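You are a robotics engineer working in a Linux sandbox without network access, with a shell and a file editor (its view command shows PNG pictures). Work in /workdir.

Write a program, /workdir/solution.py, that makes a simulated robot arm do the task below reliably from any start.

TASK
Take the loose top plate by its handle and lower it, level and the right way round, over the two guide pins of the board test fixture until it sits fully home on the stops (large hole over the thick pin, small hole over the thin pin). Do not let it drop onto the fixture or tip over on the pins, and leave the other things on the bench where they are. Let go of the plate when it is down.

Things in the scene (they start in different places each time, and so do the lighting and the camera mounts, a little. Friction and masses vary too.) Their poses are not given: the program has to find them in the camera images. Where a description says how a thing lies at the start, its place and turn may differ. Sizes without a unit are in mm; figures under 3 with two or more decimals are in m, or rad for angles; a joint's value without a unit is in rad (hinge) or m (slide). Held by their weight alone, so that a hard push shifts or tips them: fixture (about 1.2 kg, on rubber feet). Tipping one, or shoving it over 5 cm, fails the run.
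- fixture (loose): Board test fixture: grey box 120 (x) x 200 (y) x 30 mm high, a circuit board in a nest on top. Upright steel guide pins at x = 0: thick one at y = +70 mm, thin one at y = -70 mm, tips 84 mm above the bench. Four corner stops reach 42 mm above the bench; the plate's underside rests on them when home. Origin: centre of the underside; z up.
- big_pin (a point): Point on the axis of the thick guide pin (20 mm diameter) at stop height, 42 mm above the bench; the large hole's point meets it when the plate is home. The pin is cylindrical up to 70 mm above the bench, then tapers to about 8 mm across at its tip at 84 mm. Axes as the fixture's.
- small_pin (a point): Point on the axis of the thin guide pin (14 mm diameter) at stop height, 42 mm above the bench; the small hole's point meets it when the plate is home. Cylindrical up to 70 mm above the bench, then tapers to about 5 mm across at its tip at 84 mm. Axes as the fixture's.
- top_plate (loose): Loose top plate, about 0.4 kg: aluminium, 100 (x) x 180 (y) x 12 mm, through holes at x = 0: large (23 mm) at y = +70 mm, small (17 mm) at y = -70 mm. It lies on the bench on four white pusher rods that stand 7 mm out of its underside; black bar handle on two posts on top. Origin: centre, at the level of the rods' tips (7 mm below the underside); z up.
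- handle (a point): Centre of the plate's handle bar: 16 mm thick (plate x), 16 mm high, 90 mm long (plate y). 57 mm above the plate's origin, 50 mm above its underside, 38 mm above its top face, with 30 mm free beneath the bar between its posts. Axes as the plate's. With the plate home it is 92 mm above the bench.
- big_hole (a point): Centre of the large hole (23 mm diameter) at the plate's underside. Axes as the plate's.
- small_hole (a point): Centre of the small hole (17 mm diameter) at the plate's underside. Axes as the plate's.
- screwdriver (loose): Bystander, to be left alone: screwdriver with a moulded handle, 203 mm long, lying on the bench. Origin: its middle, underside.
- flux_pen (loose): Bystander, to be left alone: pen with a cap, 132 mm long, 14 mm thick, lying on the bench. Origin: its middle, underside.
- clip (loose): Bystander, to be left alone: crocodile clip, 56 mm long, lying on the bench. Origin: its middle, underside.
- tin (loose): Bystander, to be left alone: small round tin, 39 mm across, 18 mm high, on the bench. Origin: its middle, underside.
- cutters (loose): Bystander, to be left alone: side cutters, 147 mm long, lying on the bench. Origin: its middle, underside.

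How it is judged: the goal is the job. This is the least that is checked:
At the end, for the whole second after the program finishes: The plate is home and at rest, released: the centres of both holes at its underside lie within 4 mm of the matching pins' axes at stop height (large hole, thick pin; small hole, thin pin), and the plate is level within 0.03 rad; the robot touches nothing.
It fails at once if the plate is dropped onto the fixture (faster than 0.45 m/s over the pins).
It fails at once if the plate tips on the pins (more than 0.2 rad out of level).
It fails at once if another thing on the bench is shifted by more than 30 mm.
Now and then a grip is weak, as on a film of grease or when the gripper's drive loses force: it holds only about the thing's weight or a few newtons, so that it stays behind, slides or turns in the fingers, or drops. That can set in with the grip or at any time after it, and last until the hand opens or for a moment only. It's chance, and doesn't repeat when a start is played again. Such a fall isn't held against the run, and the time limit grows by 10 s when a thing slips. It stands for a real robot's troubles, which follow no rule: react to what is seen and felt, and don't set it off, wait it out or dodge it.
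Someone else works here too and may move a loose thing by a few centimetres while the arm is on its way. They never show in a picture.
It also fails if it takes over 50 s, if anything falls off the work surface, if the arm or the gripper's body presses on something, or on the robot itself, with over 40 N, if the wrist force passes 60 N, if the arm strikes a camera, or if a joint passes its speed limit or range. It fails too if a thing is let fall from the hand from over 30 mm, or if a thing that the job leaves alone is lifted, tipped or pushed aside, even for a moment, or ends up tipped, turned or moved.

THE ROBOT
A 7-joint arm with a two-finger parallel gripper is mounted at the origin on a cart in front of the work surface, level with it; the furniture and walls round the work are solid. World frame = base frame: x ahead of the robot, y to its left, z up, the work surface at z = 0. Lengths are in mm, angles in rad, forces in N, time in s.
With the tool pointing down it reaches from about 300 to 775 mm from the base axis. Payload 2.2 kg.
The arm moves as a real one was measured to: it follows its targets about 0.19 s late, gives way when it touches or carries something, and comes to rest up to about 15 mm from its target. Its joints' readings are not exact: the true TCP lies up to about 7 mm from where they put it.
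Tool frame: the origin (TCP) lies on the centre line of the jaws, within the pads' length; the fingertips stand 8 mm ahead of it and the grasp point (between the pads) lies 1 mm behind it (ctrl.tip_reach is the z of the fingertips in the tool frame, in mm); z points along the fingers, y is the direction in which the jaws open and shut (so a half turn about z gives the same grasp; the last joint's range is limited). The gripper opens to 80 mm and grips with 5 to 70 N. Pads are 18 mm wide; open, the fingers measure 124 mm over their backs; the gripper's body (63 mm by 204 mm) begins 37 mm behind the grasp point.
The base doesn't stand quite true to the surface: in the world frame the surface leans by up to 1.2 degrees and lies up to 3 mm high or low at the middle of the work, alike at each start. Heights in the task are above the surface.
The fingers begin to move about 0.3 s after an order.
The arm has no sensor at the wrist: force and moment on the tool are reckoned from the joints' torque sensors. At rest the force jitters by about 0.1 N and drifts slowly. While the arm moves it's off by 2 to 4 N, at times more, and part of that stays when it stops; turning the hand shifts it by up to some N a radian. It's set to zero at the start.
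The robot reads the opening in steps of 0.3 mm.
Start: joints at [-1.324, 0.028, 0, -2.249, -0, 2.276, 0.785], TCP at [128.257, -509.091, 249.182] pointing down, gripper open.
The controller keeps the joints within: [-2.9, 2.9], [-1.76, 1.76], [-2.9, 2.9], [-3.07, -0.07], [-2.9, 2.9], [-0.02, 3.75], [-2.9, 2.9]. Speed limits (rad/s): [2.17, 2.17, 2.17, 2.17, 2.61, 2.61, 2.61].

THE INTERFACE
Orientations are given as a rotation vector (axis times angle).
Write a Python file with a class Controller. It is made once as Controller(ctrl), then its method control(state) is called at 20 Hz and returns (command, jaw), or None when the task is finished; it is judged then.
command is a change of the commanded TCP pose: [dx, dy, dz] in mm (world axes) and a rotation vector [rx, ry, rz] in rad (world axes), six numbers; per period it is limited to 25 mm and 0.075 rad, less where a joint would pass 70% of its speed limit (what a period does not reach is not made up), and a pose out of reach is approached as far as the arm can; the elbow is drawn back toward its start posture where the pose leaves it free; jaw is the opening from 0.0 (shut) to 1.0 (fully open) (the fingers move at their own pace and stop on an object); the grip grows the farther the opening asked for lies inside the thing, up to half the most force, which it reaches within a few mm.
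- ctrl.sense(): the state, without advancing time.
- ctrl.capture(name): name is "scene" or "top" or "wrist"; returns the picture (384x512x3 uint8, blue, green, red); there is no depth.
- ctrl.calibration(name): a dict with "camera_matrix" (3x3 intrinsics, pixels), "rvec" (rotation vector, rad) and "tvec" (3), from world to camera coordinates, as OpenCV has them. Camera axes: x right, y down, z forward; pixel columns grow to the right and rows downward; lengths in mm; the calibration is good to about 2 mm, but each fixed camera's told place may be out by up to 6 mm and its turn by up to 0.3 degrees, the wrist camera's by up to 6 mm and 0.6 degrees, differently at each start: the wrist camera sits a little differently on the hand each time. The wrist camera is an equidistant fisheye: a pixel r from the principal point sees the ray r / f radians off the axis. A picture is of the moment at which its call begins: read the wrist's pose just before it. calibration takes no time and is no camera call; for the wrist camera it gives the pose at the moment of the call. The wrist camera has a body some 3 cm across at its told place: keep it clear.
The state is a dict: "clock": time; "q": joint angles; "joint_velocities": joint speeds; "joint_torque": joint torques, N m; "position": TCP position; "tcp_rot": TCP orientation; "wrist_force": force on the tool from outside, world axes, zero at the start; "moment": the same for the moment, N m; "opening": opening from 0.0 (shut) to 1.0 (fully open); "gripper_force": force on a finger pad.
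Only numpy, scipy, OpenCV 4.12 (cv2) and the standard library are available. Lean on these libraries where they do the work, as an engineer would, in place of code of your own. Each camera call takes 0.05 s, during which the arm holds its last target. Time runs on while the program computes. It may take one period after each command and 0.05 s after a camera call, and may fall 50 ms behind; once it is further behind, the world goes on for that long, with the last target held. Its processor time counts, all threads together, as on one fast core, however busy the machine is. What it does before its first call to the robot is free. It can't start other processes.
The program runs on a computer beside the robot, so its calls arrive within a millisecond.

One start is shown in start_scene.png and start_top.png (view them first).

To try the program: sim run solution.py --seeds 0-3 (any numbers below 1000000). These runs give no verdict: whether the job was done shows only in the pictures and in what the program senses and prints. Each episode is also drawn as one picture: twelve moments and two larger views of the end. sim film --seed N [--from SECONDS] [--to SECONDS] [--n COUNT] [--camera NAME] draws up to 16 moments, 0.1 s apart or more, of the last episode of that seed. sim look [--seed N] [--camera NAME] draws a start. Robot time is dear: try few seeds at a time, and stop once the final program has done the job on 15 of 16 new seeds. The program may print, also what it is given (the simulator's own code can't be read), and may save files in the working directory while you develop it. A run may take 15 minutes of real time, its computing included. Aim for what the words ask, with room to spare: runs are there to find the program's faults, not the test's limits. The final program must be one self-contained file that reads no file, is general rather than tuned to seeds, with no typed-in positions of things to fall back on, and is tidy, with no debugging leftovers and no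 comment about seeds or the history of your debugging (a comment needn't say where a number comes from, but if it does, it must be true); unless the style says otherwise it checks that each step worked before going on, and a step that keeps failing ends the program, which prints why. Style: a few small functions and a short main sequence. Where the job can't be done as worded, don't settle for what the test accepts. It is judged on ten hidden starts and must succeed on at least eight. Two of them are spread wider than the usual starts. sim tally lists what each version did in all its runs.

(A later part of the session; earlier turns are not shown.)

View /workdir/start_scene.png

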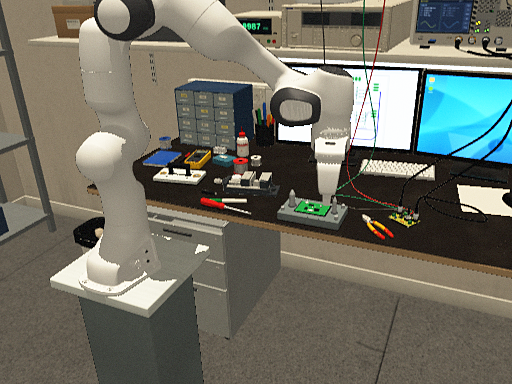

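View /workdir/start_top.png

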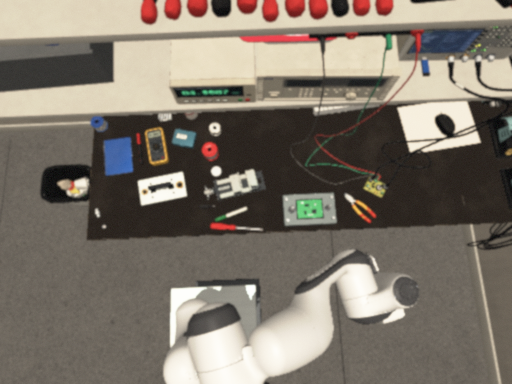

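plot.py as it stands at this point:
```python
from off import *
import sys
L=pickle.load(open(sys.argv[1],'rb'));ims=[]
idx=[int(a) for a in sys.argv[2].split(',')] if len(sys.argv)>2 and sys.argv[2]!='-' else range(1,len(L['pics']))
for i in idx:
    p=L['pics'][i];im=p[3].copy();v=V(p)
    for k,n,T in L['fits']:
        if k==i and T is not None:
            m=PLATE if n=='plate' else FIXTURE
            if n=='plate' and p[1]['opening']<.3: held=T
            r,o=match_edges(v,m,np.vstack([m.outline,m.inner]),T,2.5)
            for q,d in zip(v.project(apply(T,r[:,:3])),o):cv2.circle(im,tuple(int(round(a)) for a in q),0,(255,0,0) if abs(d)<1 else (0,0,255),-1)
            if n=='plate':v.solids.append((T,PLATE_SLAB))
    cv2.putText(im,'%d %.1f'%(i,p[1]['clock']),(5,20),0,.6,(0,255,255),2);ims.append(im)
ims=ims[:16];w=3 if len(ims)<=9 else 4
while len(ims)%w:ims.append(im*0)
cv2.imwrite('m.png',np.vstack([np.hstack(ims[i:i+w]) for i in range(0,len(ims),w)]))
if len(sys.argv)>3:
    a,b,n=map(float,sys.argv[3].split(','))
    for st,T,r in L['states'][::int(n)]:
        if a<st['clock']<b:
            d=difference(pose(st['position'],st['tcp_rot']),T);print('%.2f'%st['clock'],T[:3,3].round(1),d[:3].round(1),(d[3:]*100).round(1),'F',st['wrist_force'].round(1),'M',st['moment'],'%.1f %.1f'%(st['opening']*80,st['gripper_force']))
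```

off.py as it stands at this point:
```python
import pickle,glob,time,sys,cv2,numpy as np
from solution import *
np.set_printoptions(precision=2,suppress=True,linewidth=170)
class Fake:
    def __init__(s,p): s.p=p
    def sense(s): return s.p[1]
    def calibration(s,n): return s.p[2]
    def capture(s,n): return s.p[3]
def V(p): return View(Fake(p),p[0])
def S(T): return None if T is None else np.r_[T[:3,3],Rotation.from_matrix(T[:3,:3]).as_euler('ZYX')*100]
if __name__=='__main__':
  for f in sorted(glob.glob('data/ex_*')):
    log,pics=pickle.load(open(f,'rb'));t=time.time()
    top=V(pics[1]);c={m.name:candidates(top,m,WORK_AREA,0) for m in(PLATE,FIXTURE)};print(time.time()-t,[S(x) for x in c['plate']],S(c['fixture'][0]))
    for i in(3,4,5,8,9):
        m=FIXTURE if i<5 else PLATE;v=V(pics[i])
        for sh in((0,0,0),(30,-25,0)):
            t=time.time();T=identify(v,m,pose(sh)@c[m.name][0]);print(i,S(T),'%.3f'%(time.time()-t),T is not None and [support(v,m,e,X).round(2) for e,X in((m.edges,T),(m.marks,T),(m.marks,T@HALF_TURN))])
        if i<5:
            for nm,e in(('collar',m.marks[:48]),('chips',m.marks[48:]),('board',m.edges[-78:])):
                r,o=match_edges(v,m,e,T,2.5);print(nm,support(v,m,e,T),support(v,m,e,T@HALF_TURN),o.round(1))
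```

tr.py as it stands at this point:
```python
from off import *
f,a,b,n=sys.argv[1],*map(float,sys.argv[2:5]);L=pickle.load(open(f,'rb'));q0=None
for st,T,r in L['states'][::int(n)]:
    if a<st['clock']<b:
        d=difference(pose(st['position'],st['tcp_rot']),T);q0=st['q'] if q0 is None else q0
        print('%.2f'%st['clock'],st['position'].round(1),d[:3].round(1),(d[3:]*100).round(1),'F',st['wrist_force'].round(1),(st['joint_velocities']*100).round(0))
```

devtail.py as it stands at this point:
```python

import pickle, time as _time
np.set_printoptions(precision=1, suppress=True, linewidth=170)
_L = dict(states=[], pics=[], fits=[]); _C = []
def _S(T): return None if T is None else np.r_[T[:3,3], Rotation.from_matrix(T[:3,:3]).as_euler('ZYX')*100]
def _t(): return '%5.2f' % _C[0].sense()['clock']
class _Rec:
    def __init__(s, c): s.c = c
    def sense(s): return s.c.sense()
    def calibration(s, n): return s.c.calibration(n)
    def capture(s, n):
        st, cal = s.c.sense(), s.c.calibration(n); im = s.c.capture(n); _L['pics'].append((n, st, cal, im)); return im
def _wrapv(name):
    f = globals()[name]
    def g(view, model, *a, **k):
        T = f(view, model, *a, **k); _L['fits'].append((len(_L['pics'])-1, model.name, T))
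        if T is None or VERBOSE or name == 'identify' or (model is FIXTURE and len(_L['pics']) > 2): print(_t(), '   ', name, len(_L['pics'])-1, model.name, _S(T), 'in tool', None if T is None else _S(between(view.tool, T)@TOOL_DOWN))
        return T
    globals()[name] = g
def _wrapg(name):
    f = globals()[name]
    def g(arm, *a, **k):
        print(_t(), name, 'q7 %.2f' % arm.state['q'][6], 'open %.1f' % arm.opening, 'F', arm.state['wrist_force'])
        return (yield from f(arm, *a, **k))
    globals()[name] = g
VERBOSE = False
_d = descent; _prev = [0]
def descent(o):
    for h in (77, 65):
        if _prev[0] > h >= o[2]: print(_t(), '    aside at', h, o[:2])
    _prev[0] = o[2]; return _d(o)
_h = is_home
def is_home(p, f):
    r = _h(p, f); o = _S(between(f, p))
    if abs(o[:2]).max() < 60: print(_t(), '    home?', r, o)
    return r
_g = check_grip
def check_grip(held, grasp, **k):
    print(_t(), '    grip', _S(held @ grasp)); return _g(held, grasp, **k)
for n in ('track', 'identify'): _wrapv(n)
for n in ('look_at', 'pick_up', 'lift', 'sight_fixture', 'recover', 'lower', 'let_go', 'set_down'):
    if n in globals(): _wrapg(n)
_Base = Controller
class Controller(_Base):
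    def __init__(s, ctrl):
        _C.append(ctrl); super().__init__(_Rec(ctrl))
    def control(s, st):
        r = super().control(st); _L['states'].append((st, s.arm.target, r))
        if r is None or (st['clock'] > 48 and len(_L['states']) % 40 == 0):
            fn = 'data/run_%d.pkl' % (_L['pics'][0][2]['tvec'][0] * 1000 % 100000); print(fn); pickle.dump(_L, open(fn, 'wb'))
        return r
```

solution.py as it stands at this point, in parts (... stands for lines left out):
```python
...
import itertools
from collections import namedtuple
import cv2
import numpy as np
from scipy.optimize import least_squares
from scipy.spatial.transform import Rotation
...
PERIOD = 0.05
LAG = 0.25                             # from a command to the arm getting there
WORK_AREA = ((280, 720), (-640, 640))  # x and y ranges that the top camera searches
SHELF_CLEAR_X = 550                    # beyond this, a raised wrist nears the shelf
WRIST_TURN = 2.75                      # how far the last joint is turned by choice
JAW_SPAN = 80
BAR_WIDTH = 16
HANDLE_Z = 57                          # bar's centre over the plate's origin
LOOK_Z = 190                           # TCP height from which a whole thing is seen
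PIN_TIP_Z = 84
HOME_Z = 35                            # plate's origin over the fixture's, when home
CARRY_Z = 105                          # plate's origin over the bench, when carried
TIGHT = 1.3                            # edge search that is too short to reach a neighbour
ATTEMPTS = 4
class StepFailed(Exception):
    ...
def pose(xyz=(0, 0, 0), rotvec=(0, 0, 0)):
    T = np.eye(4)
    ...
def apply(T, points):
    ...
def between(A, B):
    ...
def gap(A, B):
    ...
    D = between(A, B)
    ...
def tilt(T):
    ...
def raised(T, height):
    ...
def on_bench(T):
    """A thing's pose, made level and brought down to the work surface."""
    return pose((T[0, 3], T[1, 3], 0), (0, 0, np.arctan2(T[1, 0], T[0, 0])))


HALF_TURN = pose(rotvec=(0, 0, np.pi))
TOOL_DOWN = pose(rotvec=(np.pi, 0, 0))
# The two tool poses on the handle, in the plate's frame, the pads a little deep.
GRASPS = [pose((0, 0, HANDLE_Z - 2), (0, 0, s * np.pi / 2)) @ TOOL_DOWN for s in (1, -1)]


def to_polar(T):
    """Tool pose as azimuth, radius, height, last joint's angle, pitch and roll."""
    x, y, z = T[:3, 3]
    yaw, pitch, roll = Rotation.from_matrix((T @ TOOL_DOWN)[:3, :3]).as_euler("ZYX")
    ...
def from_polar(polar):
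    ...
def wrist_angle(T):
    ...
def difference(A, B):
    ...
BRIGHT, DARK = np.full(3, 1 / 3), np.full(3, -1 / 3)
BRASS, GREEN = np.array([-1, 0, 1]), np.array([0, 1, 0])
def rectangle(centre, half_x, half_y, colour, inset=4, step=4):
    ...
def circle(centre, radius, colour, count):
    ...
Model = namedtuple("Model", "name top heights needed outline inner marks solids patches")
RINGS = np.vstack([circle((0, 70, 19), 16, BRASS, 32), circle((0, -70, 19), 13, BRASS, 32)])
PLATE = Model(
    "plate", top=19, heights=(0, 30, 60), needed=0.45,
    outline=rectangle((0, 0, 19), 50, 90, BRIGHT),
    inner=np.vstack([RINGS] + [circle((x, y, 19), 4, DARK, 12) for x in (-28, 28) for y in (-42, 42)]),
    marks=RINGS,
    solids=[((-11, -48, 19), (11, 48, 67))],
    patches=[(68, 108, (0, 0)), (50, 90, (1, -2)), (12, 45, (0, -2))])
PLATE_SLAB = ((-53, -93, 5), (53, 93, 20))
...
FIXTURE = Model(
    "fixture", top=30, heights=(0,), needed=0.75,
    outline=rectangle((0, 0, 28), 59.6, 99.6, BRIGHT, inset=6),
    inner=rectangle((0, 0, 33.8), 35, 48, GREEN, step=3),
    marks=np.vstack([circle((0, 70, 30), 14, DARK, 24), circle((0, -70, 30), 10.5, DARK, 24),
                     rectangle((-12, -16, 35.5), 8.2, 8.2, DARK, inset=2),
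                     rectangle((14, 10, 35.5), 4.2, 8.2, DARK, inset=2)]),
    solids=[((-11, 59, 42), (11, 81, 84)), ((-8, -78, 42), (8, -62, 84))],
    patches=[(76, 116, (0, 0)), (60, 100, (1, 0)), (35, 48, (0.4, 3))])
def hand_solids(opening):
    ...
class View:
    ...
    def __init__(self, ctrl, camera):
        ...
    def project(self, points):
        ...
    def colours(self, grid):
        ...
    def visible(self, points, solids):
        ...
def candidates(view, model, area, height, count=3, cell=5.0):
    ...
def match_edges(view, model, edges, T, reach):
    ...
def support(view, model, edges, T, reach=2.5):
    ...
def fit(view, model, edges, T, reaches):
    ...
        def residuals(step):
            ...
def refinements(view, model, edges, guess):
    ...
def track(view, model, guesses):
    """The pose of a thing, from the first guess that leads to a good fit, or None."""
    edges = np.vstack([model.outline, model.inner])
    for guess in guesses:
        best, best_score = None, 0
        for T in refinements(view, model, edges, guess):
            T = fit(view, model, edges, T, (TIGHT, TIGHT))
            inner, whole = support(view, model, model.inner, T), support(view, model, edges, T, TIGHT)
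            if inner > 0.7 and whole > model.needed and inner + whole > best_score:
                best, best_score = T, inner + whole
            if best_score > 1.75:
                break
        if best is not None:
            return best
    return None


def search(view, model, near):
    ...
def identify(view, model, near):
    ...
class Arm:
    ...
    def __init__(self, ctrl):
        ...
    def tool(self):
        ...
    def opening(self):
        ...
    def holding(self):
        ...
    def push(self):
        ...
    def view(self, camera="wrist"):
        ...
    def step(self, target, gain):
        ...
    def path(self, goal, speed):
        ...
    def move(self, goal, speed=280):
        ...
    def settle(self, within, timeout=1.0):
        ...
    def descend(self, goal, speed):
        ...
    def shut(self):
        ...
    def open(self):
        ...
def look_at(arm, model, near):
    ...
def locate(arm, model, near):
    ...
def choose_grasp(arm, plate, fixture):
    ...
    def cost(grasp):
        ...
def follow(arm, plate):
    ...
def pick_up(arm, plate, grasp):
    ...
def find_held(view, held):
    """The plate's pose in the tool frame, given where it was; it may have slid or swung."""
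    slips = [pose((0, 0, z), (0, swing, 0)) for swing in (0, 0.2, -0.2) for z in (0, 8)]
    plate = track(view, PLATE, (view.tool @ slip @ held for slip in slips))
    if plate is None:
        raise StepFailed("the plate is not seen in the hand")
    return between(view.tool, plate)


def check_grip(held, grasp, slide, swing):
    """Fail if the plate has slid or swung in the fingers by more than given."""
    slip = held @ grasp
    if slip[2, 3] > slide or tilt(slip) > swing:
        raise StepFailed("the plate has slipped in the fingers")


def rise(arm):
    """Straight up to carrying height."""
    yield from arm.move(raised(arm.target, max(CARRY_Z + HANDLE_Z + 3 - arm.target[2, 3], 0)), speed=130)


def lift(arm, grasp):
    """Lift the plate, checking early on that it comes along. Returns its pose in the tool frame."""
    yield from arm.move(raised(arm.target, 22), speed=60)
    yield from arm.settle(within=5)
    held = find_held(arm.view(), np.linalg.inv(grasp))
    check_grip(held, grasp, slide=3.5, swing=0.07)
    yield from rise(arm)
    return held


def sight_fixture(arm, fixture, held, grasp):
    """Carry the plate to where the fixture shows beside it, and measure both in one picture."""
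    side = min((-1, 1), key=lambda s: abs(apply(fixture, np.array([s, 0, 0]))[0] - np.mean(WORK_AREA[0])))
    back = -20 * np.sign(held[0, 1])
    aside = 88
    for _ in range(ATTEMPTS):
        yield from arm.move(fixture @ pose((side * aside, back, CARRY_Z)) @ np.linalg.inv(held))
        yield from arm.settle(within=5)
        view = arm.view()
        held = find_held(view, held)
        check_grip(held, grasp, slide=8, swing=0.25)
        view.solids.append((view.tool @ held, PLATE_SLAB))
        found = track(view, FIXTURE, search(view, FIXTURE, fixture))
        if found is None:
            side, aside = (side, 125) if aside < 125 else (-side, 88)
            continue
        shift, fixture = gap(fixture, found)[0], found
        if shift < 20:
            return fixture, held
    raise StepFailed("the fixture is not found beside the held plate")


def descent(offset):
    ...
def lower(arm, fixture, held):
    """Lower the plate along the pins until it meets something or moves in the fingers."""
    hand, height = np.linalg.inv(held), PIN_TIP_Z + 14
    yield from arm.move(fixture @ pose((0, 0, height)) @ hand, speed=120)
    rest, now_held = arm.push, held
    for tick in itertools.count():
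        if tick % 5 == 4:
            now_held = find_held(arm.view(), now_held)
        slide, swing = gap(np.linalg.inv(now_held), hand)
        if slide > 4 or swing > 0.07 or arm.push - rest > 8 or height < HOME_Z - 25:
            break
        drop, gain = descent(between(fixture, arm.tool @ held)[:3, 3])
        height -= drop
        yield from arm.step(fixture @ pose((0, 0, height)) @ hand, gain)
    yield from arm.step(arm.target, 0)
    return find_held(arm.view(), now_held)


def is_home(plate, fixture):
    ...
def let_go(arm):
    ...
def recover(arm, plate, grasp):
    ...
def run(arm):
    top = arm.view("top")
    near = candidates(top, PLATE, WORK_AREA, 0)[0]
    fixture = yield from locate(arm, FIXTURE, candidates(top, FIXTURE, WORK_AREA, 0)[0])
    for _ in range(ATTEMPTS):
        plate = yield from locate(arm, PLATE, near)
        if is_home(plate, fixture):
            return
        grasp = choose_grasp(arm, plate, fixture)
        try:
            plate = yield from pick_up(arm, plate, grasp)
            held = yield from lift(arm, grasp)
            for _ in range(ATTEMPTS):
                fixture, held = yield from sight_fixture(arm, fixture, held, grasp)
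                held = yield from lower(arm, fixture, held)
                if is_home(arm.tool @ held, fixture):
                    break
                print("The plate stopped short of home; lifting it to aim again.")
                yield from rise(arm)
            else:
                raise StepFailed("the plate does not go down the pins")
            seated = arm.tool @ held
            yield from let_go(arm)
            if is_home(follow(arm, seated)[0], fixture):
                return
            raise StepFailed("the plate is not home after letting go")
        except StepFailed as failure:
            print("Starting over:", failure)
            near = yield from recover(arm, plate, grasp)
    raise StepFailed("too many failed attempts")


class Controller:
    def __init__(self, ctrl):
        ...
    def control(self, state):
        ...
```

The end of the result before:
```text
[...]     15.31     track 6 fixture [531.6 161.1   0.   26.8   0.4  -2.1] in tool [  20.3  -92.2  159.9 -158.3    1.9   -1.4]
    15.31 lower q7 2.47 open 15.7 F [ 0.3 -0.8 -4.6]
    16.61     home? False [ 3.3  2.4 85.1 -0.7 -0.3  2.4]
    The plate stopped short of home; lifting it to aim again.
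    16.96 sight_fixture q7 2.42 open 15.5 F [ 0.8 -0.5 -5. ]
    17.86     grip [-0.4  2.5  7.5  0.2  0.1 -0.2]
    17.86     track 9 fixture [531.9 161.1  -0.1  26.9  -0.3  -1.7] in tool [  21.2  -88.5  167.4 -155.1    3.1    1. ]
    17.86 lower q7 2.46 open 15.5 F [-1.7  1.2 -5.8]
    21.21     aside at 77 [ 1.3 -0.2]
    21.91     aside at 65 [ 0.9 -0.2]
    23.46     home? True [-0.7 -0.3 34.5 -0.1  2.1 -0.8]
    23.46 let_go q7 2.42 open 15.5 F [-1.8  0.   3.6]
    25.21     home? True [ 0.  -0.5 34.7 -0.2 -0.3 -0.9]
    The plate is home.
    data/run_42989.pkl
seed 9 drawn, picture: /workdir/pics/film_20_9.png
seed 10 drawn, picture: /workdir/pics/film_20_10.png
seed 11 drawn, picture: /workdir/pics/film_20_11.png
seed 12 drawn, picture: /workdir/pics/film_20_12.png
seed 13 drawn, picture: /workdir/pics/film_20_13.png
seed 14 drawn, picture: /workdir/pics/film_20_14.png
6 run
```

```bash
cd /workdir; python3 plot.py data/run_32064.pkl 4,5 6.8,10.2,3;  python3 plot.py data/run_42989.pkl 5,6,7,8,9,10 15,18,1; python3 - <<'E'
from off import *
for f in('data/run_32064.pkl','data/run_42989.pkl'):
  L=pickle.load(open(f,'rb'))
  for k,n,T in L['fits'][:16]:
    if n=='plate' and T is not None:print(k,L['pics'][k][1]['clock'],S(between(V(L['pics'][k]).tool,T)@TOOL_DOWN))
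E
```

View /workdir/m.png

```text
6.88 [475.  258.9  49.3] [-1.  -0.9 -2.1] [-0.3  0.1 -0.1] F [ 0.4  0.4 -0.6] M [0.05 0.02 0.03] 80.1 0.0
7.03 [475.  258.9  49.3] [-1.  -0.2 -2.1] [-0.2  0.  -0.5] F [0.3 0.8 0. ] M [ 0.04 -0.02  0.05] 80.1 0.0
7.17 [475.  258.9  49.3] [-1.1  0.2 -2.2] [-0.2 -0.  -0.9] F [-0.   0.4  0.4] M [ 0.02 -0.04  0.02] 80.1 0.0
7.33 [475.  258.9  49.3] [-1.2  0.4 -2.4] [-0.2 -0.  -1.3] F [0.1 0.5 0.5] M [ 0.01 -0.04  0.03] 80.1 0.0
7.53 [475.  258.9  49.3] [-0.7  0.6 -2.2] [-0.1 -0.  -1.3] F [ 0.4 -0.3  0.4] M [ 0.04 -0.04  0.  ] 80.1 0.0
7.67 [475.  258.9  49.3] [-0.1  0.5 -2. ] [-0.  -0.1 -1.1] F [ 0.4 -0.4  0.7] M [ 0.03 -0.05  0.  ] 80.1 0.0
7.83 [475.  258.9  49.3] [ 0.   0.4 -2. ] [-0.  -0.  -1.1] F [ 0.7 -0.8  0.3] M [ 0.04 -0.02  0.  ] 77.8 0.0
7.97 [475.  258.9  49.3] [-0.1  0.4 -2.1] [-0.1  0.  -1. ] F [ 0.4 -0.7  0.4] M [ 0.05 -0.04 -0.01] 64.4 0.0
8.12 [475.  258.9  49.3] [-0.1  0.6 -2.2] [-0.1  0.  -1. ] F [ 0.7 -0.8  0.5] M [ 0.04 -0.03  0.  ] 49.6 0.0
8.28 [475.  258.9  49.3] [-0.1  0.6 -2.3] [-0.1  0.1 -1. ] F [ 0.9 -1.   0.6] M [ 0.04 -0.04 -0.01] 34.7 0.0
8.43 [475.  258.9  49.3] [ 0.   0.6 -2.3] [-0.1  0.  -1. ] F [ 1.9 -0.2  0.5] M [ 0.24 -0.42 -0.02] 19.7 0.6
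8.57 [475.  258.9  49.3] [ 0.3  0.7 -2.2] [-0. -0. -1.] F [-0.5 -1.4  1.8] M [-0.03  0.11 -0.02] 15.7 34.9
8.72 [475.  258.9  52.6] [ 0.3  0.7 -5.4] [-0. -0. -1.] F [-0.5 -1.2  1.4] M [-0.02  0.08 -0.03] 15.7 34.9
8.88 [475.  258.9  60.3] [  0.4   0.8 -13.1] [ 0. -0. -1.] F [ 0.2 -1.  -1.4] M [ 0.08 -0.09 -0.03] 15.7 35.0
9.03 [475.  258.9  68.1] [  0.8   1.  -19.9] [ 0.2 -0.1 -0.8] F [-0.5 -1.7 -2.8] M [ 0.06 -0.01 -0.06] 15.7 31.3
9.18 [475.  258.9  71.3] [  3.1   2.1 -18.3] [ 0.7 -0.8 -0.7] F [ 0.2 -1.  -2.8] M [ 0.03 -0.01 -0.02] 15.7 35.0
9.32 [475.  258.9  71.3] [  5.1   3.  -12.1] [ 1.  -1.4 -0.5] F [ 0.7 -0.3 -2.4] M [ 0.01 -0.03  0.01] 15.7 35.0
9.47 [475.  258.9  71.3] [ 5.6  3.2 -8. ] [ 0.9 -1.4 -0.4] F [-0.3  0.1 -3. ] M [ 0.02 -0.03 -0.01] 15.7 35.0
9.62 [475.  258.9  71.3] [ 4.9  2.9 -6.4] [ 0.8 -1.2 -0.3] F [ 0.1  0.1 -3.4] M [ 0.04 -0.03  0.01] 15.7 35.0
9.78 [475.  258.9  71.3] [ 3.4  2.  -5.4] [ 0.4 -0.7 -0.2] F [ 0.4  1.  -2.2] M [-0.03 -0.06  0.05] 15.7 35.0
9.97 [475.  258.9  73.9] [ 1.1  0.5 -4.6] [ 0.  -0.1 -0.1] F [-1.3 -0.1 -2.3] M [-0.01 -0.09 -0.05] 15.7 35.0
10.12 [475.  258.9  86.5] [  0.2  -0.  -14.5] [-0.1 -0.   0. ] F [-0.2  0.5 -2.2] M [-0.01 -0.08  0.02] 15.7 35.0
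15.01 [444.8 159.4 159.5] [-3.7 -2.8  3.7] [-0.6 -0.6 -0.8] F [-0.  -0.9 -5.1] M [ 0.06 -0.04 -0.07] 15.7 35.0
15.06 [444.8 159.4 159.5] [-3.8 -2.   3.7] [-0.5 -0.6 -0.8] F [ 0. -1. -5.] M [ 0.06 -0.03 -0.08] 15.7 35.0
15.11 [444.8 159.4 159.5] [-3.9 -1.3  3.6] [-0.3 -0.6 -0.8] F [ 0.  -1.3 -4.7] M [ 0.1  -0.06 -0.11] 15.7 35.0
15.16 [444.8 159.4 159.5] [-4.  -0.7  3.4] [-0.3 -0.6 -0.8] F [ 0.2 -1.1 -4.6] M [ 0.09 -0.06 -0.11] 15.7 35.0
15.21 [444.8 159.4 159.5] [-4.1 -0.3  2.9] [-0.2 -0.6 -0.9] F [-0.3 -1.1 -4.8] M [ 0.08 -0.06 -0.09] 15.7 35.0
15.26 [445.4 159.5 159.4] [-4.8 -0.2  2.4] [-0.1 -0.6 -0.9] F [ 0.3 -0.8 -4.6] M [ 0.08 -0.04 -0.09] 15.7 35.0
15.36 [447.2 159.7 159.3] [-6.5 -0.3  1.3] [-0.1 -0.4 -1. ] F [ 0.3 -0.5 -5.2] M [ 0.02 -0.01 -0.06] 15.7 35.0
15.41 [450.2 159.9 159.1] [-9.2 -0.5  0.9] [-0.1 -0.2 -1. ] F [-0.1 -0.6 -4.8] M [ 0.05 -0.07 -0.05] 15.7 35.0
15.46 [454.2 160.3 158.8] [-12.8  -0.9   0.7] [-0.1 -0.1 -1. ] F [-0.2 -0.2 -4.6] M [ 0.04 -0.07 -0.01] 15.7 35.0
15.51 [459.2 160.7 158.5] [-17.1  -1.3   0.8] [-0.   0.1 -1. ] F [-0.6 -0.4 -4.9] M [ 0.03 -0.03 -0.01] 15.7 35.0
15.56 [465.  161.2 158.1] [-21.7  -1.7   1.1] [ 0.   0.2 -1.1] F [-0.3 -0.6 -4.7] M [ 0.03  0.   -0.05] 15.7 35.0
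15.61 [471.4 161.7 157.6] [-26.2  -1.9   1.6] [ 0.2  0.2 -1.1] F [-1.7 -0.1 -4.6] M [ 0.02 -0.04  0.06] 15.7 35.0
15.66 [478.4 162.1 157.1] [-30.3  -2.1   2.3] [ 0.3  0.2 -1.1] F [-1.8 -0.4 -4.8] M [0.01 0.01 0.02] 15.7 35.0
15.71 [485.7 162.5 156.6] [-33.8  -2.    3.1] [ 0.5  0.2 -1.1] F [-1.5 -0.6 -5.3] M [-0.01  0.05 -0.  ] 15.7 35.0
15.76 [493.1 162.9 156.1] [-36.5  -1.8   3.9] [ 0.8  0.1 -1.2] F [-1.3 -0.3 -4.9] M [-0.    0.04 -0.  ] 15.7 35.0
15.81 [500.4 163.2 155.6] [-38.2  -1.4   4.5] [ 1.1 -0.1 -1.3] F [-2.2  1.8 -4.5] M [-0.07 -0.04  0.24] 15.7 35.0
15.86 [507.4 163.5 155.1] [-38.9  -0.9   5. ] [ 1.4 -0.3 -1.3] F [-2.   0.9 -5.3] M [-0.09  0.01  0.16] 15.7 35.0
15.91 [513.9 163.7 154.6] [-38.5  -0.4   5.3] [ 1.7 -0.5 -1.4] F [-1.3  0.9 -6. ] M [-0.13  0.09  0.13] 15.7 35.0
15.96 [519.8 163.8 154.2] [-36.9   0.1   5.2] [ 2.1 -0.7 -1.4] F [-1.2  1.  -5.9] M [-0.15  0.08  0.15] 15.7 35.0
16.01 [524.8 163.9 153.9] [-34.3   0.7   4.9] [ 2.4 -0.9 -1.5] F [-0.7  0.7 -5.4] M [-0.1   0.03  0.09] 15.7 35.0
16.06 [528.9 164.  153.6] [-30.7   1.2   4.2] [ 2.7 -1.2 -1.6] F [-0.4  1.1 -5.6] M [-0.13  0.04  0.11] 15.7 35.0
16.11 [531.9 164.  153.4] [-26.4   1.6   3.3] [ 2.9 -1.4 -1.6] F [ 1.   0.1 -4.9] M [-0.04 -0.01 -0.04] 15.7 35.0
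16.16 [533.7 164.  153.3] [-21.3   1.9   2.2] [ 3.  -1.5 -1.6] F [-0.4 -0.2 -2.9] M [-0.01 -0.07 -0.  ] 15.7 32.3
16.21 [534.3 164.  153.2] [-15.7   2.1   1.2] [ 3.  -1.5 -1.5] F [-0.7 -0.  -5.3] M [-0.1  -0.03  0.06] 15.5 35.0
16.26 [534.3 164.  152.6] [-10.4   2.1   0.3] [ 3.  -1.5 -1.5] F [ 0.2 -0.6 -5.3] M [-0.05 -0.05 -0.03] 15.5 35.0
16.31 [534.3 164.  151.9] [-6.   2.2 -0.4] [ 2.9 -1.4 -1.4] F [ 1.2 -0.2 -6.4] M [-0.13  0.04 -0.04] 15.5 35.0
16.36 [534.3 164.  151.3] [-2.6  2.2 -1. ] [ 2.8 -1.3 -1.3] F [ 0.3  0.  -6.1] M [-0.1  -0.05  0.03] 15.5 35.0
16.41 [534.3 164.  150.6] [-0.2  2.3 -1.3] [ 2.6 -1.1 -1.2] F [ 0.7 -0.5 -5.7] M [-0.07 -0.03 -0.04] 15.5 35.0
16.46 [534.3 164.  150.6] [ 1.2  2.3 -2.2] [ 2.3 -0.9 -1.1] F [ 0.6 -0.8 -5.4] M [-0.03 -0.04 -0.06] 15.5 35.0
16.56 [534.3 164.  151.3] [ 2.3  2.4 -3.9] [ 1.7 -0.5 -0.6] F [-0.6 -0.2 -5.4] M [-0.05 -0.03  0.04] 15.5 35.0
16.66 [534.3 164.  153.3] [ 2.4  2.7 -6.2] [ 1.4 -0.3 -0.3] F [-0.2  0.3 -5.5] M [-0.06  0.02  0.05] 15.5 35.0
16.71 [534.3 164.  156.2] [ 2.3  2.9 -9. ] [ 1.3 -0.3 -0.2] F [-0.1  0.4 -4.9] M [-0.04  0.    0.04] 15.5 35.0
16.76 [534.3 164.  159.4] [  2.3   3.1 -12.1] [ 1.2 -0.2 -0.1] F [-0.4  0.2 -5. ] M [-0.03 -0.01  0.04] 15.5 35.0
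16.81 [534.3 164.  162.3] [  2.4   3.2 -14.7] [ 1.2 -0.2 -0.1] F [-0.8  0.1 -5.1] M [-0.03 -0.02  0.05] 15.5 35.0
16.86 [534.3 164.  164.3] [  2.6   3.2 -16.2] [ 1.1 -0.  -0.1] F [-0.4 -0.5 -5.4] M [-0.01  0.02 -0.02] 15.5 35.0
16.91 [534.3 164.  165. ] [  3.1   3.2 -16.2] [ 1.   0.1 -0.1] F [ 0.4 -1.  -5. ] M [ 0.03  0.03 -0.1 ] 15.5 35.0
16.96 [532.5 164.  165. ] [  5.6   3.3 -15.1] [ 0.9  0.2 -0.1] F [ 0.8 -0.5 -5. ] M [ 0.02  0.   -0.07] 15.5 35.0
17.01 [527.1 164.1 165.2] [ 11.8   3.3 -13.7] [ 0.9  0.3 -0.1] F [ 0.3  0.6 -5.4] M [-0.05  0.    0.05] 15.5 35.0
17.06 [518.6 164.1 165.4] [ 21.    3.3 -12.2] [ 0.8  0.4 -0.2] F [ 0.3  0.8 -5.4] M [-0.07 -0.    0.07] 15.5 35.0
17.11 [507.7 164.  165.7] [ 32.2   3.3 -10.9] [ 0.9  0.4 -0.2] F [ 0.5  0.6 -5.3] M [-0.06 -0.07  0.06] 15.5 35.0
17.16 [495.3 163.8 166. ] [44.3  3.6 -9.8] [ 0.9  0.5 -0.2] F [ 0.6  0.6 -5.2] M [-0.08 -0.09  0.07] 15.5 35.0
17.21 [482.4 163.4 166.3] [55.8  4.3 -9. ] [ 0.9  0.6 -0. ] F [ 2.   0.3 -4.6] M [-0.01 -0.31  0.03] 15.5 35.0
17.26 [470.1 162.8 166.6] [64.5  5.1 -8.7] [0.9 0.9 0.2] F [ 1.7  1.7 -5.3] M [-0.1  -0.31  0.17] 15.5 35.0
17.31 [459.3 162.2 166.9] [68.9  5.9 -8.7] [0.7 1.4 0.6] F [ 2.2  0.7 -6.5] M [-0.07 -0.18  0.05] 15.5 35.0
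17.36 [450.9 161.6 167.1] [68.3  6.4 -8.8] [0.4 2.1 1.1] F [ 2.   0.2 -4.8] M [ 0.06 -0.28  0.  ] 15.5 35.0
17.41 [445.6 161.2 167.3] [62.7  6.5 -8.6] [0.  2.8 1.5] F [ 1.3  0.4 -4.3] M [ 0.07 -0.22  0.02] 15.5 35.0
17.46 [443.8 161.  167.3] [52.6  6.4 -7.9] [-0.3  3.3  1.7] F [ 0.1  0.7 -5.5] M [ 0.01 -0.08  0.07] 15.5 35.0
17.51 [443.8 161.  167.3] [40.7  6.  -6.9] [-0.7  3.6  1.9] F [ 0.6  1.2 -5. ] M [0.04 0.02 0.04] 15.5 35.0
17.56 [443.8 161.  167.3] [29.4  5.5 -5.6] [-0.9  3.6  2. ] F [-1.3  0.4 -5.4] M [0.05 0.11 0.02] 15.5 35.0
17.61 [443.8 161.  167.3] [19.7  4.8 -4.1] [-1.1  3.5  2.1] F [-1.3  0.7 -6.3] M [-0.02  0.28  0.03] 15.5 35.0
17.66 [443.8 161.  167.3] [12.   3.9 -2.4] [-1.3  3.3  2.1] F [-1.5  0.4 -6. ] M [0.01 0.27 0.01] 15.5 35.0
17.71 [443.8 161.  167.3] [ 6.5  2.9 -0.8] [-1.3  3.1  2.1] F [-2.5  0.9 -5.2] M [0.02 0.16 0.11] 15.5 35.0
17.76 [443.8 161.  167.3] [2.9 1.9 0.6] [-1.3  2.7  2. ] F [-1.2  0.7 -5.3] M [0.   0.17 0.05] 15.5 35.0
17.81 [444.4 161.1 167.3] [0.1 0.9 1.8] [-1.3  2.4  1.9] F [-1.7  1.2 -5.8] M [-0.08  0.13  0.17] 15.5 35.0
17.91 [446.2 161.2 167.1] [-3.5 -0.7  3. ] [-1.2  1.9  1.6] F [-1.1  0.4 -5.7] M [-0.03  0.06  0.1 ] 15.5 35.0
17.96 [449.1 161.4 166.9] [-6.7 -1.5  3.3] [-1.2  1.8  1.5] F [-1.2  0.  -5.5] M [-0.01  0.03  0.08] 15.5 35.0
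2 4.4 [  3.23  -9.64 193.62 164.69   4.44   2.15]
2 4.4 [  3.23  -9.64 193.62 164.69   4.44   2.15]
3 5.675 [ -1.76  -3.03  97.86 157.27  -1.83   0.27]
4 7.425 [  0.65  -0.9   53.15 155.64  -0.19   0.34]
5 9.875 [  0.53   3.13  57.95 157.11   1.05   0.46]
6 15.625 [  0.52   2.99  57.95 156.97   1.27   0.44]
7 16.775 [  0.62   2.97  58.04 156.9    1.11   0.89]
8 17.075 [  0.59   2.98  58.03 156.98   1.36   0.78]
9 17.375 [  0.58   2.98  58.04 157.     1.13   0.68]
10 17.675 [  0.61   2.98  58.   156.98   1.3    0.85]
11 17.975 [  0.57   2.99  57.89 156.97   1.42   0.53]
12 18.275 [  0.56   2.97  57.92 156.96   1.16   0.54]
13 18.575 [  0.56   2.96  57.95 157.02   1.31   0.56]
2 5.6 [  14.46  -23.41  178.92 -162.97   -0.82   -2.26]
2 5.6 [  14.46  -23.41  178.92 -162.97   -0.82   -2.26]
3 6.9583 [   3.19    2.25  100.   -157.61    0.17   -1.56]
4 8.7083 [  -0.81   -0.98   53.62 -156.66    0.04    0.27]
5 11.2083 [  -0.6     1.91   55.79 -157.25    2.69   -1.06]
6 15.2583 [  -0.6     2.53   55.21 -157.11    0.35   -0.9 ]
7 16.4583 [  -0.34    2.69   62.24 -156.96   -0.54    0.18]
8 16.5583 [  -0.28    2.72   62.34 -156.98   -0.25   -0.01]
9 17.8083 [  -0.35    2.63   62.47 -156.89   -0.22   -0.07]
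10 19.0083 [  -0.37    2.65   62.27 -156.9    -0.24    0.2 ]
11 19.3083 [  -0.41    2.68   62.26 -156.96   -0.4     0.23]
12 19.6083 [  -0.39    2.69   62.27 -156.97   -0.45    0.22]
```

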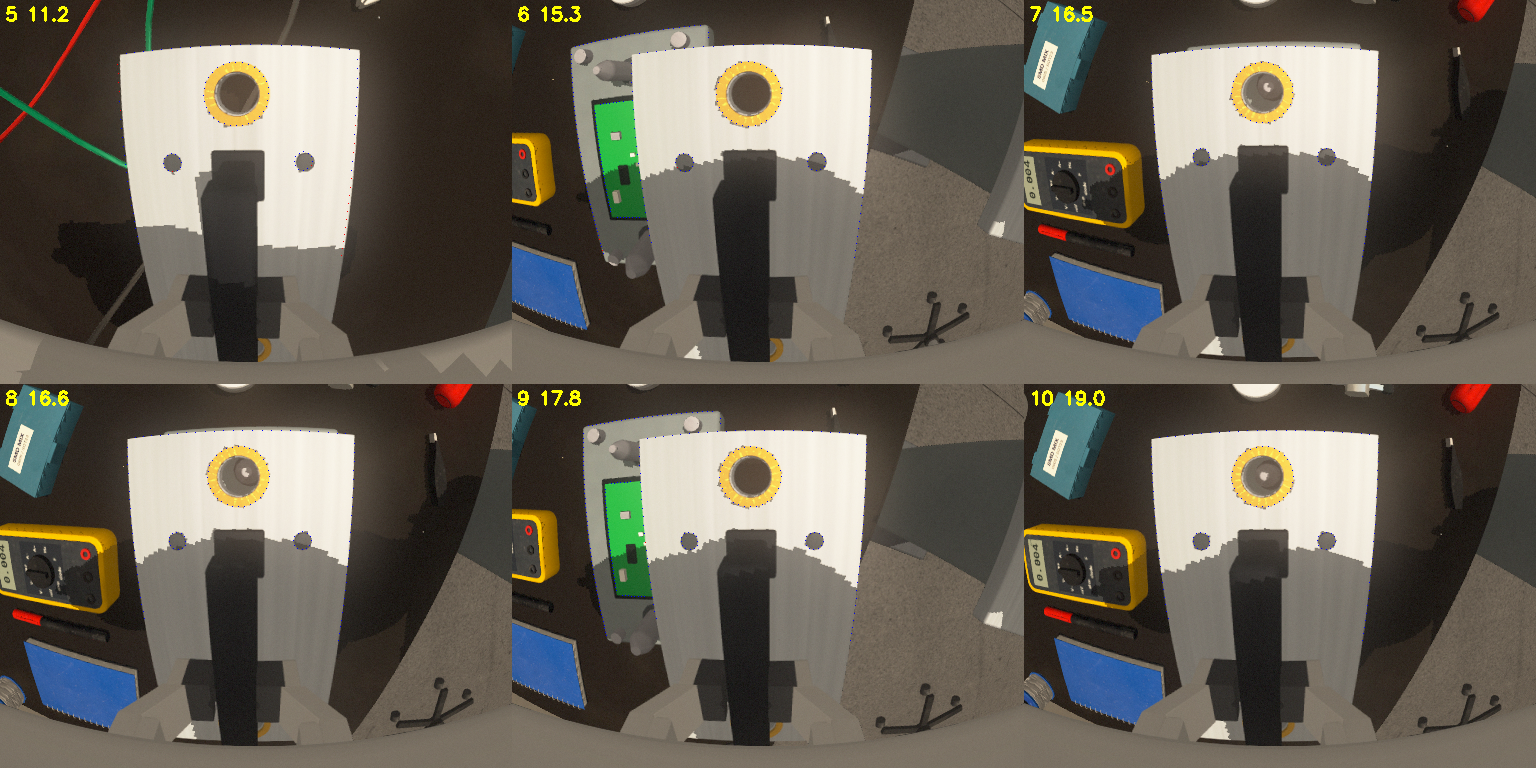

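```bash
cd /workdir; python3 - <<'E'
s=open('solution.py').read()
def rep(a,b):
    global s
    assert s.count(a)==1,a
    s=s.replace(a,b)
def section(a,b,new):
    global s
    i=s.index(a);j=s.index(b,i) if b else len(s)
    s=s[:i]+new+s[j:]
rep("HANDLE_Z - 2)","HANDLE_Z - 4)")
rep("best_score > 1.75","best_score > 1.85")
section('def check_grip','def rise','''def slip(before, after):
    """How far the bar has moved (in the plate's axes) and swung between two holds."""
    bar, change = np.array([0, 0, HANDLE_Z]), between(before, after)
    return apply(change, bar) - bar, tilt(change)


''')
section('def lift','def sight_fixture','''def lift(arm, plate):
    """Lift the plate, checking early on that it comes along. Returns its pose in the tool frame."""
    gripped = between(arm.tool, plate)
    yield from arm.move(raised(arm.target, 24), speed=60)
    yield from arm.settle(within=6)
    held = find_held(arm.view(), gripped)
    slide, swing = slip(gripped, held)
    if slide[2] < -3 or swing > 0.08:
        raise StepFailed("the plate slipped as it was lifted")
    yield from rise(arm)
    return held


''')
rep('''        check_grip(held, grasp, slide=8, swing=0.25)
''','''        slide, swing = slip(np.linalg.inv(grasp), held)
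        if slide[2] < -16 or swing > 0.3:
            raise StepFailed("the plate has slipped too far in the fingers")
''')
rep('''        slide, swing = gap(np.linalg.inv(now_held), hand)
        if slide > 4 or swing > 0.07 or arm.push - rest > 8 or height < HOME_Z - 25:
            break
        drop, gain = descent(between(fixture, arm.tool @ held)[:3, 3])''','''        slide, swing = slip(held, now_held)
        off_aim = abs(slide[1]) > 3 or swing > 0.07
        stopped = arm.push - rest > 8 or slide[2] > 4 or height < HOME_Z - 25
        if off_aim or stopped:
            break
        drop, gain = descent(between(fixture, arm.tool @ now_held)[:3, 3])''')
rep("meets something or moves in the fingers","stops or has slipped off its aim")
rep("lift(arm, grasp)","lift(arm, plate)")
rep("for z in (0, 8)]","for z in (0, 10)]")
open('solution.py','w').write(s)
s=open('devtail.py').read()
i=s.index("_g = check_grip");j=s.index("for n in ('track'")
s=s[:i]+'''_g = slip; _ls = [0]
def slip(a, b):
    r = _g(a, b); m = np.hypot(r[0][1], r[0][2]) + 50 * r[1]
    if m > 3 and abs(m - _ls[0]) > 1.5: print(_t(), '    slip', r[0], round(r[1], 3))
    _ls[0] = m; return r
'''+s[j:]
open('devtail.py','w').write(s)
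E
cat > injA.py <<'E'

_lo = lower; _n = [0]
def lower(arm, fixture, held):
    _n[0] += 1
    off = {1: (0, 12, 0), 2: (30, 20, 0)}.get(_n[0], (0, 0, 0))
    return (yield from _lo(arm, fixture @ pose(off), held))
E
cat > injB.py <<'E'

_B2 = Controller
class Controller(_B2):
    t0 = None
    def control(s, st):
        r = super().control(st)
        if r is not None and s.arm.holding and s.t0 is None and st['opening'] < .25 and TRIG(st, s): s.t0 = st['clock']; print('INJECT', s.t0, st['position'])
        if r is not None and s.t0 is not None and st['clock'] < s.t0 + .2: return r[0], 0.3
        return r
E
cat solution.py devtail.py injA.py > devA.py; sim run devA.py --seeds 15
(cat solution.py devtail.py injB.py; echo "TRIG = lambda st, s: abs(st['position'][1] + 60) < 110 and st['position'][2] > 140") > devB.py; sim run devB.py --seeds 16-17
```

```text
seed 15: ran (36.2 s)
  peaks (forces smoothed over 0.04 s; joint_speed as a share of its limit): {'wrist_N': 6.25, 'joint_speed': 0.46}
  printed:
     0.05 look_at q7 0.79 open 80.1 F [0. 0. 0.]
     1.85     identify 1 fixture [ 497.1 -406.7   10.7  -38.6    0.2   -0.4] in tool [   5.8  -12.9  174.6 -151.1    0.1   -1. ]
     1.85 look_at q7 2.04 open 80.1 F [ 1.5 -0.4  1.7]
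     5.85     identify 2 plate [465.  179.5   2.  271.1   0.7   3. ] in tool [  -9.5   -0.1  185.3 -150.9   -1.5    4.6]
     5.85 pick_up q7 -0.03 open 80.1 F [-5.5 -3.8  0.2]
     9.60 lift q7 0.15 open 15.7 F [-4.9 -4.4  4.2]
    11.85 sight_fixture q7 0.08 open 15.7 F [-4.3 -4.1 -3.9]
    16.45     track 6 fixture [ 496.4 -406.6   10.9  -38.2   -0.9   -1.9] in tool [  25.7   86.4  154.8 -157.6    1.6   -3.4]
    16.45 lower q7 2.01 open 15.7 F [-0.6 -0.5 -4.1]
    19.95     aside at 77 [ 0.  -0.3]
    20.40     aside at 77 [ 0.9 -0.5]
    20.85     home? False [ 2.  11.4 76.8  0.1 -0.9 -0.1]
    The plate stopped short of home; lifting it to aim again.
    21.35 sight_fixture q7 2.05 open 15.7 F [ 0.3 -2.1 -4.1]
    22.70     track 19 fixture [ 496.5 -406.1   10.5  -38.3   -0.4   -2.2] in tool [  20.8   86.8  155.1 -157.    -0.1   -1.6]
    22.70 lower q7 2.11 open 15.7 F [-0.  -1.  -4.1]
    25.90     home? False [30.2 20.5 83.2  0.2  0.5  1.5]
    The plate stopped short of home; lifting it to aim again.
    26.35 sight_fixture q7 2.09 open 15.7 F [ 0.2 -0.2 -5.2]
    27.60     track 29 fixture [ 496.5 -405.9   10.4  -38.6   -0.4   -1.8] in tool [  20.1   87.4  154.3 -156.4   -0.3   -0.2]
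    27.60 lower q7 2.12 open 15.7 F [ 0.1  0.  -3.9]
    31.15     aside at 77 [-0.1 -0. ]
    31.85     aside at 65 [ 0.3 -0. ]
    33.00     home? True [ 0.1 -0.2 35.5 -0.1  0.3 -0.4]
    33.00 let_go q7 2.06 open 15.7 F [ 0.6 -0.6 -2.8]
    34.90     home? True [ 0.2 -0.  35.3 -0.2  0.2 -0.3]
    The plate is home.
    data/run_21211.pkl
seed 15 drawn, picture: /workdir/pics/film_21_15.png
1 run
seed 16: ran (39.68 s, 0.88 s of it while the program computed)
  peaks (forces smoothed over 0.04 s; joint_speed as a share of its limit): {'wrist_N': 7.47, 'joint_speed': 0.35}; upsets: ['top_plate was moved 20 mm at 1.4 s']
  printed:
     0.10 look_at q7 0.79 open 80.1 F [0. 0. 0.]
     3.70     identify 1 fixture [439.  172.2   1.5 -14.1  -0.   -1.9] in tool [  4.1  15.1 186.7 151.8  -0.1  -2.8]
     3.70 look_at q7 -0.25 open 80.1 F [1.4 8.  0.1]
     6.25     identify 2 plate [ 505.4 -439.5   11.4 -108.5   -2.7   -2.3] in tool [  9.1  17.9 171.7 162.1   2.3  -1. ]
     6.25 pick_up q7 -0.51 open 80.1 F [ 2.7  4.7 -0.7]
    10.30 lift q7 -0.41 open 15.7 F [2.5 5.4 0.3]
    12.45 sight_fixture q7 -0.40 open 15.7 F [ 3.5  4.7 -3.3]
    INJECT 13.7 [ 528.3 -165.7  163. ]
    Starting over: the plate is not in the fingers
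    14.45 recover q7 -0.28 open 3.5 F [ 1.6  7.1 -1.6]
    14.45 let_go q7 -0.28 open 3.5 F [ 1.6  7.1 -1.6]
    16.05 look_at q7 -0.30 open 80.1 F [ 1.   7.1 -0.3]
    16.76     track 6 plate None in tool None
    16.88     track 6 plate None in tool None
    16.96     track 6 plate None in tool None
    17.09     track 6 plate None in tool None
    17.16     track 6 plate None in tool None
    17.31     track 6 plate None in tool None
    17.48     track 6 plate None in tool None
    17.48     identify 6 plate None in tool None
    20.88 look_at q7 0.77 open 80.1 F [-1.7 -1.1  1. ]
    23.83     identify 8 plate [537.5  50.9  22.  -65.5  -4.6 -29.7] in tool [ -2.9   5.3 165.6 150.8   5.3 -29.6]
    23.83 pick_up q7 0.09 open 80.1 F [2.7 6.7 0.6]
    27.98 lift q7 0.29 open 15.7 F [ 3.8  6.  -0.9]
    30.08 sight_fixture q7 0.23 open 15.7 F [ 1.5  5.1 -4.9]
    31.28     track 12 fixture [439.5 172.2   0.1 -13.7   1.   -2.8] in tool [ 24.5 -80.1 162.7 155.5   1.7   1.6]
    31.28 lower q7 -0.32 open 15.7 F [-0.2  7.2 -4.6]
    34.63     aside at 77 [-0.2  0.6]
    35.28     aside at 65 [0.  0.8]
    36.48     home? True [-0.1  0.9 37.5 -0.4 -0.9  0.6]
    36.48 let_go q7 -0.23 open 15.7 F [-4.6  5.8  4.6]
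    38.38     home? True [ 0.1  0.8 36.5 -0.6 -2.5  0.8]
    The plate is home.
    data/run_26285.pkl
seed 17: ran (39.02 s, 1.32 s of it while the program computed)
  peaks (forces smoothed over 0.04 s; joint_speed as a share of its limit): {'wrist_N': 6.41, 'joint_speed': 0.53}
  printed:
     0.05 look_at q7 0.79 open 80.1 F [0. 0. 0.]
     1.95     identify 1 fixture [ 515.7 -360.6    9.3  -12.9    1.    -2.3] in tool [  13.4  -10.4  176.  -160.5   -0.3   -3. ]
     1.95 look_at q7 1.97 open 80.1 F [1.2 1.  1.2]
     5.75     identify 2 plate [466.4 215.6   1.4 273.4   1.6   1.4] in tool [   0.2   10.3  181.6 -152.6   -2.9    1.2]
     5.75 pick_up q7 0.06 open 80.1 F [ 0.1 -4.7  1.5]
     9.90 lift q7 0.19 open 15.7 F [-1.1 -4.9  2.2]
    12.15 sight_fixture q7 0.12 open 15.7 F [ 0.2 -4.8 -3.7]
    INJECT 13.7 [463.2  49.1 167. ]
    Starting over: the plate is not in the fingers
    14.45 recover q7 1.18 open 3.5 F [-1.2  0.3  0.8]
    14.45 let_go q7 1.18 open 3.5 F [-1.2  0.3  0.8]
    16.00 look_at q7 1.33 open 80.1 F [-2.3 -0.1  1.8]
    16.87     track 6 plate None in tool None
    17.07     track 6 plate None in tool None
    17.24     track 6 plate None in tool None
    17.43     track 6 plate None in tool None
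    17.61     track 6 plate None in tool None
    17.82     track 6 plate None in tool None
    18.02     track 6 plate None in tool None
    18.02     identify 6 plate None in tool None
    20.12 look_at q7 0.79 open 80.1 F [-1.3 -0.1  1.1]
    22.47     identify 8 plate [431.7 -61.2  40.9 139.6   3.1 -25. ] in tool [  17.1    0.9  146.4 -159.2   -2.7  -25.6]
    22.47 pick_up q7 0.81 open 80.1 F [-2.4 -1.3  1.1]
    26.72 lift q7 1.24 open 15.7 F [-1.8 -2.   0.8]
    28.47 sight_fixture q7 0.99 open 15.7 F [-1.4 -1.4 -5.9]
    30.67     slip [-0.   4.6  3.5] 0.008
    30.67     track 12 fixture [ 516.4 -361.4    9.5  -12.8    0.2   -2.2] in tool [  19.2  -87.   153.1 -154.5    0.2    1.7]
    30.67 lower q7 1.83 open 15.7 F [ 1.5  0.4 -3.9]
    33.82     aside at 77 [-0.3  1.4]
    34.52     aside at 65 [-0.   1.1]
    35.97     home? True [-0.9  1.  35.2 -0.2  1.1 -0.7]
    35.97 let_go q7 1.86 open 15.7 F [-0.6  2.2  2.7]
    37.72     home? True [-1.1  1.1 37.1 -0.   0.2  0.5]
    The plate is home.
    data/run_51018.pkl
seed 16 drawn, picture: /workdir/pics/film_23_16.png
seed 17 drawn, picture: /workdir/pics/film_23_17.png
2 run
```

```bash
cd /workdir; python3 plot.py data/run_26285.pkl 6,8,9; cp m.png m0.png; python3 plot.py data/run_51018.pkl 6,8,9;  python3 -c "
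import cv2,numpy as np;cv2.imwrite('m.png',np.vstack([cv2.imread('m0.png'),cv2.imread('m.png')]))"; python3 tr.py data/run_26285.pkl 13.5 15 2
```

View /workdir/m.png

```text
13.55 [ 530.6 -229.2  162.5] [  6.8 -95.2   1. ] [  1.4   1.6 -15.6] F [ 3.1  4.8 -3.7] [ 38. -43.  26. -66.  -7.  22.  10.]
13.65 [ 529.3 -187.1  162.9] [  5.4 -93.9   1.9] [  1.2   1.5 -15.8] F [ 2.8  5.2 -4.4] [ 42. -38.  28. -58.  -6.  19.  12.]
13.75 [ 527.2 -144.4  163.1] [  3.4 -90.7   2.6] [  1.    1.5 -15.7] F [ 3.   6.9 -4.6] [ 44. -32.  29. -49.  -5.  15.  14.]
13.85 [ 524.6 -102.6  163.3] [  0.8 -86.    3.2] [  0.8   1.4 -15.4] F [ 2.6  7.5 -4.3] [ 45. -25.  28. -37.  -5.  11.  14.]
13.95 [521.9 -62.7 163.4] [ -1.9 -80.2   3.7] [  0.6   1.3 -14.8] F [ 2.5  6.  -4.4] [ 45. -17.  26. -26.  -5.   8.  14.]
14.05 [519.8 -25.7 163.8] [ -4.  -73.7   4.6] [  0.3   1.  -13.9] F [ 1.3  6.5 -0.9] [ 44. -12.  24. -12.  -6.   5.  13.]
14.15 [519.7   7.8 167.3] [ -4.1 -66.9   8.4] [  0.1   0.2 -12.9] F [2.1 7.5 0.4] [42. -8. 20. -2. -6.  0. 10.]
14.25 [519.2  37.8 170.2] [ -4.6 -59.1  11.6] [ -0.1  -0.6 -11.5] F [1.8 7.1 0.3] [39. -3. 15. -0. -6. -0.  8.]
14.35 [516.9  63.9 170.8] [ -6.9 -51.   12.5] [ -0.3  -0.8 -10. ] F [ 1.3  7.9 -0.5] [36. -0. 11.  0. -7.  0.  6.]
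14.45 [514.   85.5 171.1] [ -9.9 -36.6  12.8] [-0.5 -1.  -7.1] F [ 1.6  7.1 -1.6] [32.  0.  6.  1. -6. -0.  3.]
14.55 [511.9 102.9 171.5] [-12.  -19.2  13.3] [-0.7 -1.3 -3.5] F [ 1.7  8.5 -0.7] [28.  3.  1.  5. -4.  0.  2.]
14.65 [511.  114.2 171.6] [-12.8  -8.   13.3] [-0.6 -1.4 -1.5] F [-0.3  8.8  0.3] [13.  3. -0.  4.  0. -0. -0.]
14.75 [511.  117.9 171.3] [-12.9  -4.3  13. ] [-0.5 -1.4 -0.8] F [0.5 8.3 0.4] [ 3.  2. -2.  2.  0. -0.  0.]
14.85 [511.5 116.9 170.9] [-12.3  -5.3  12.6] [-0.6 -1.4 -1. ] F [0.8 7.6 1.2] [ 4.  1. -8.  1. -0. -0.  0.]
14.95 [512.2 114.8 170.6] [-11.7  -7.3  12.3] [-0.7 -1.3 -1.4] F [0.9 8.3 0.9] [  6.   1. -10.   1.   0.   0.  -0.]
```

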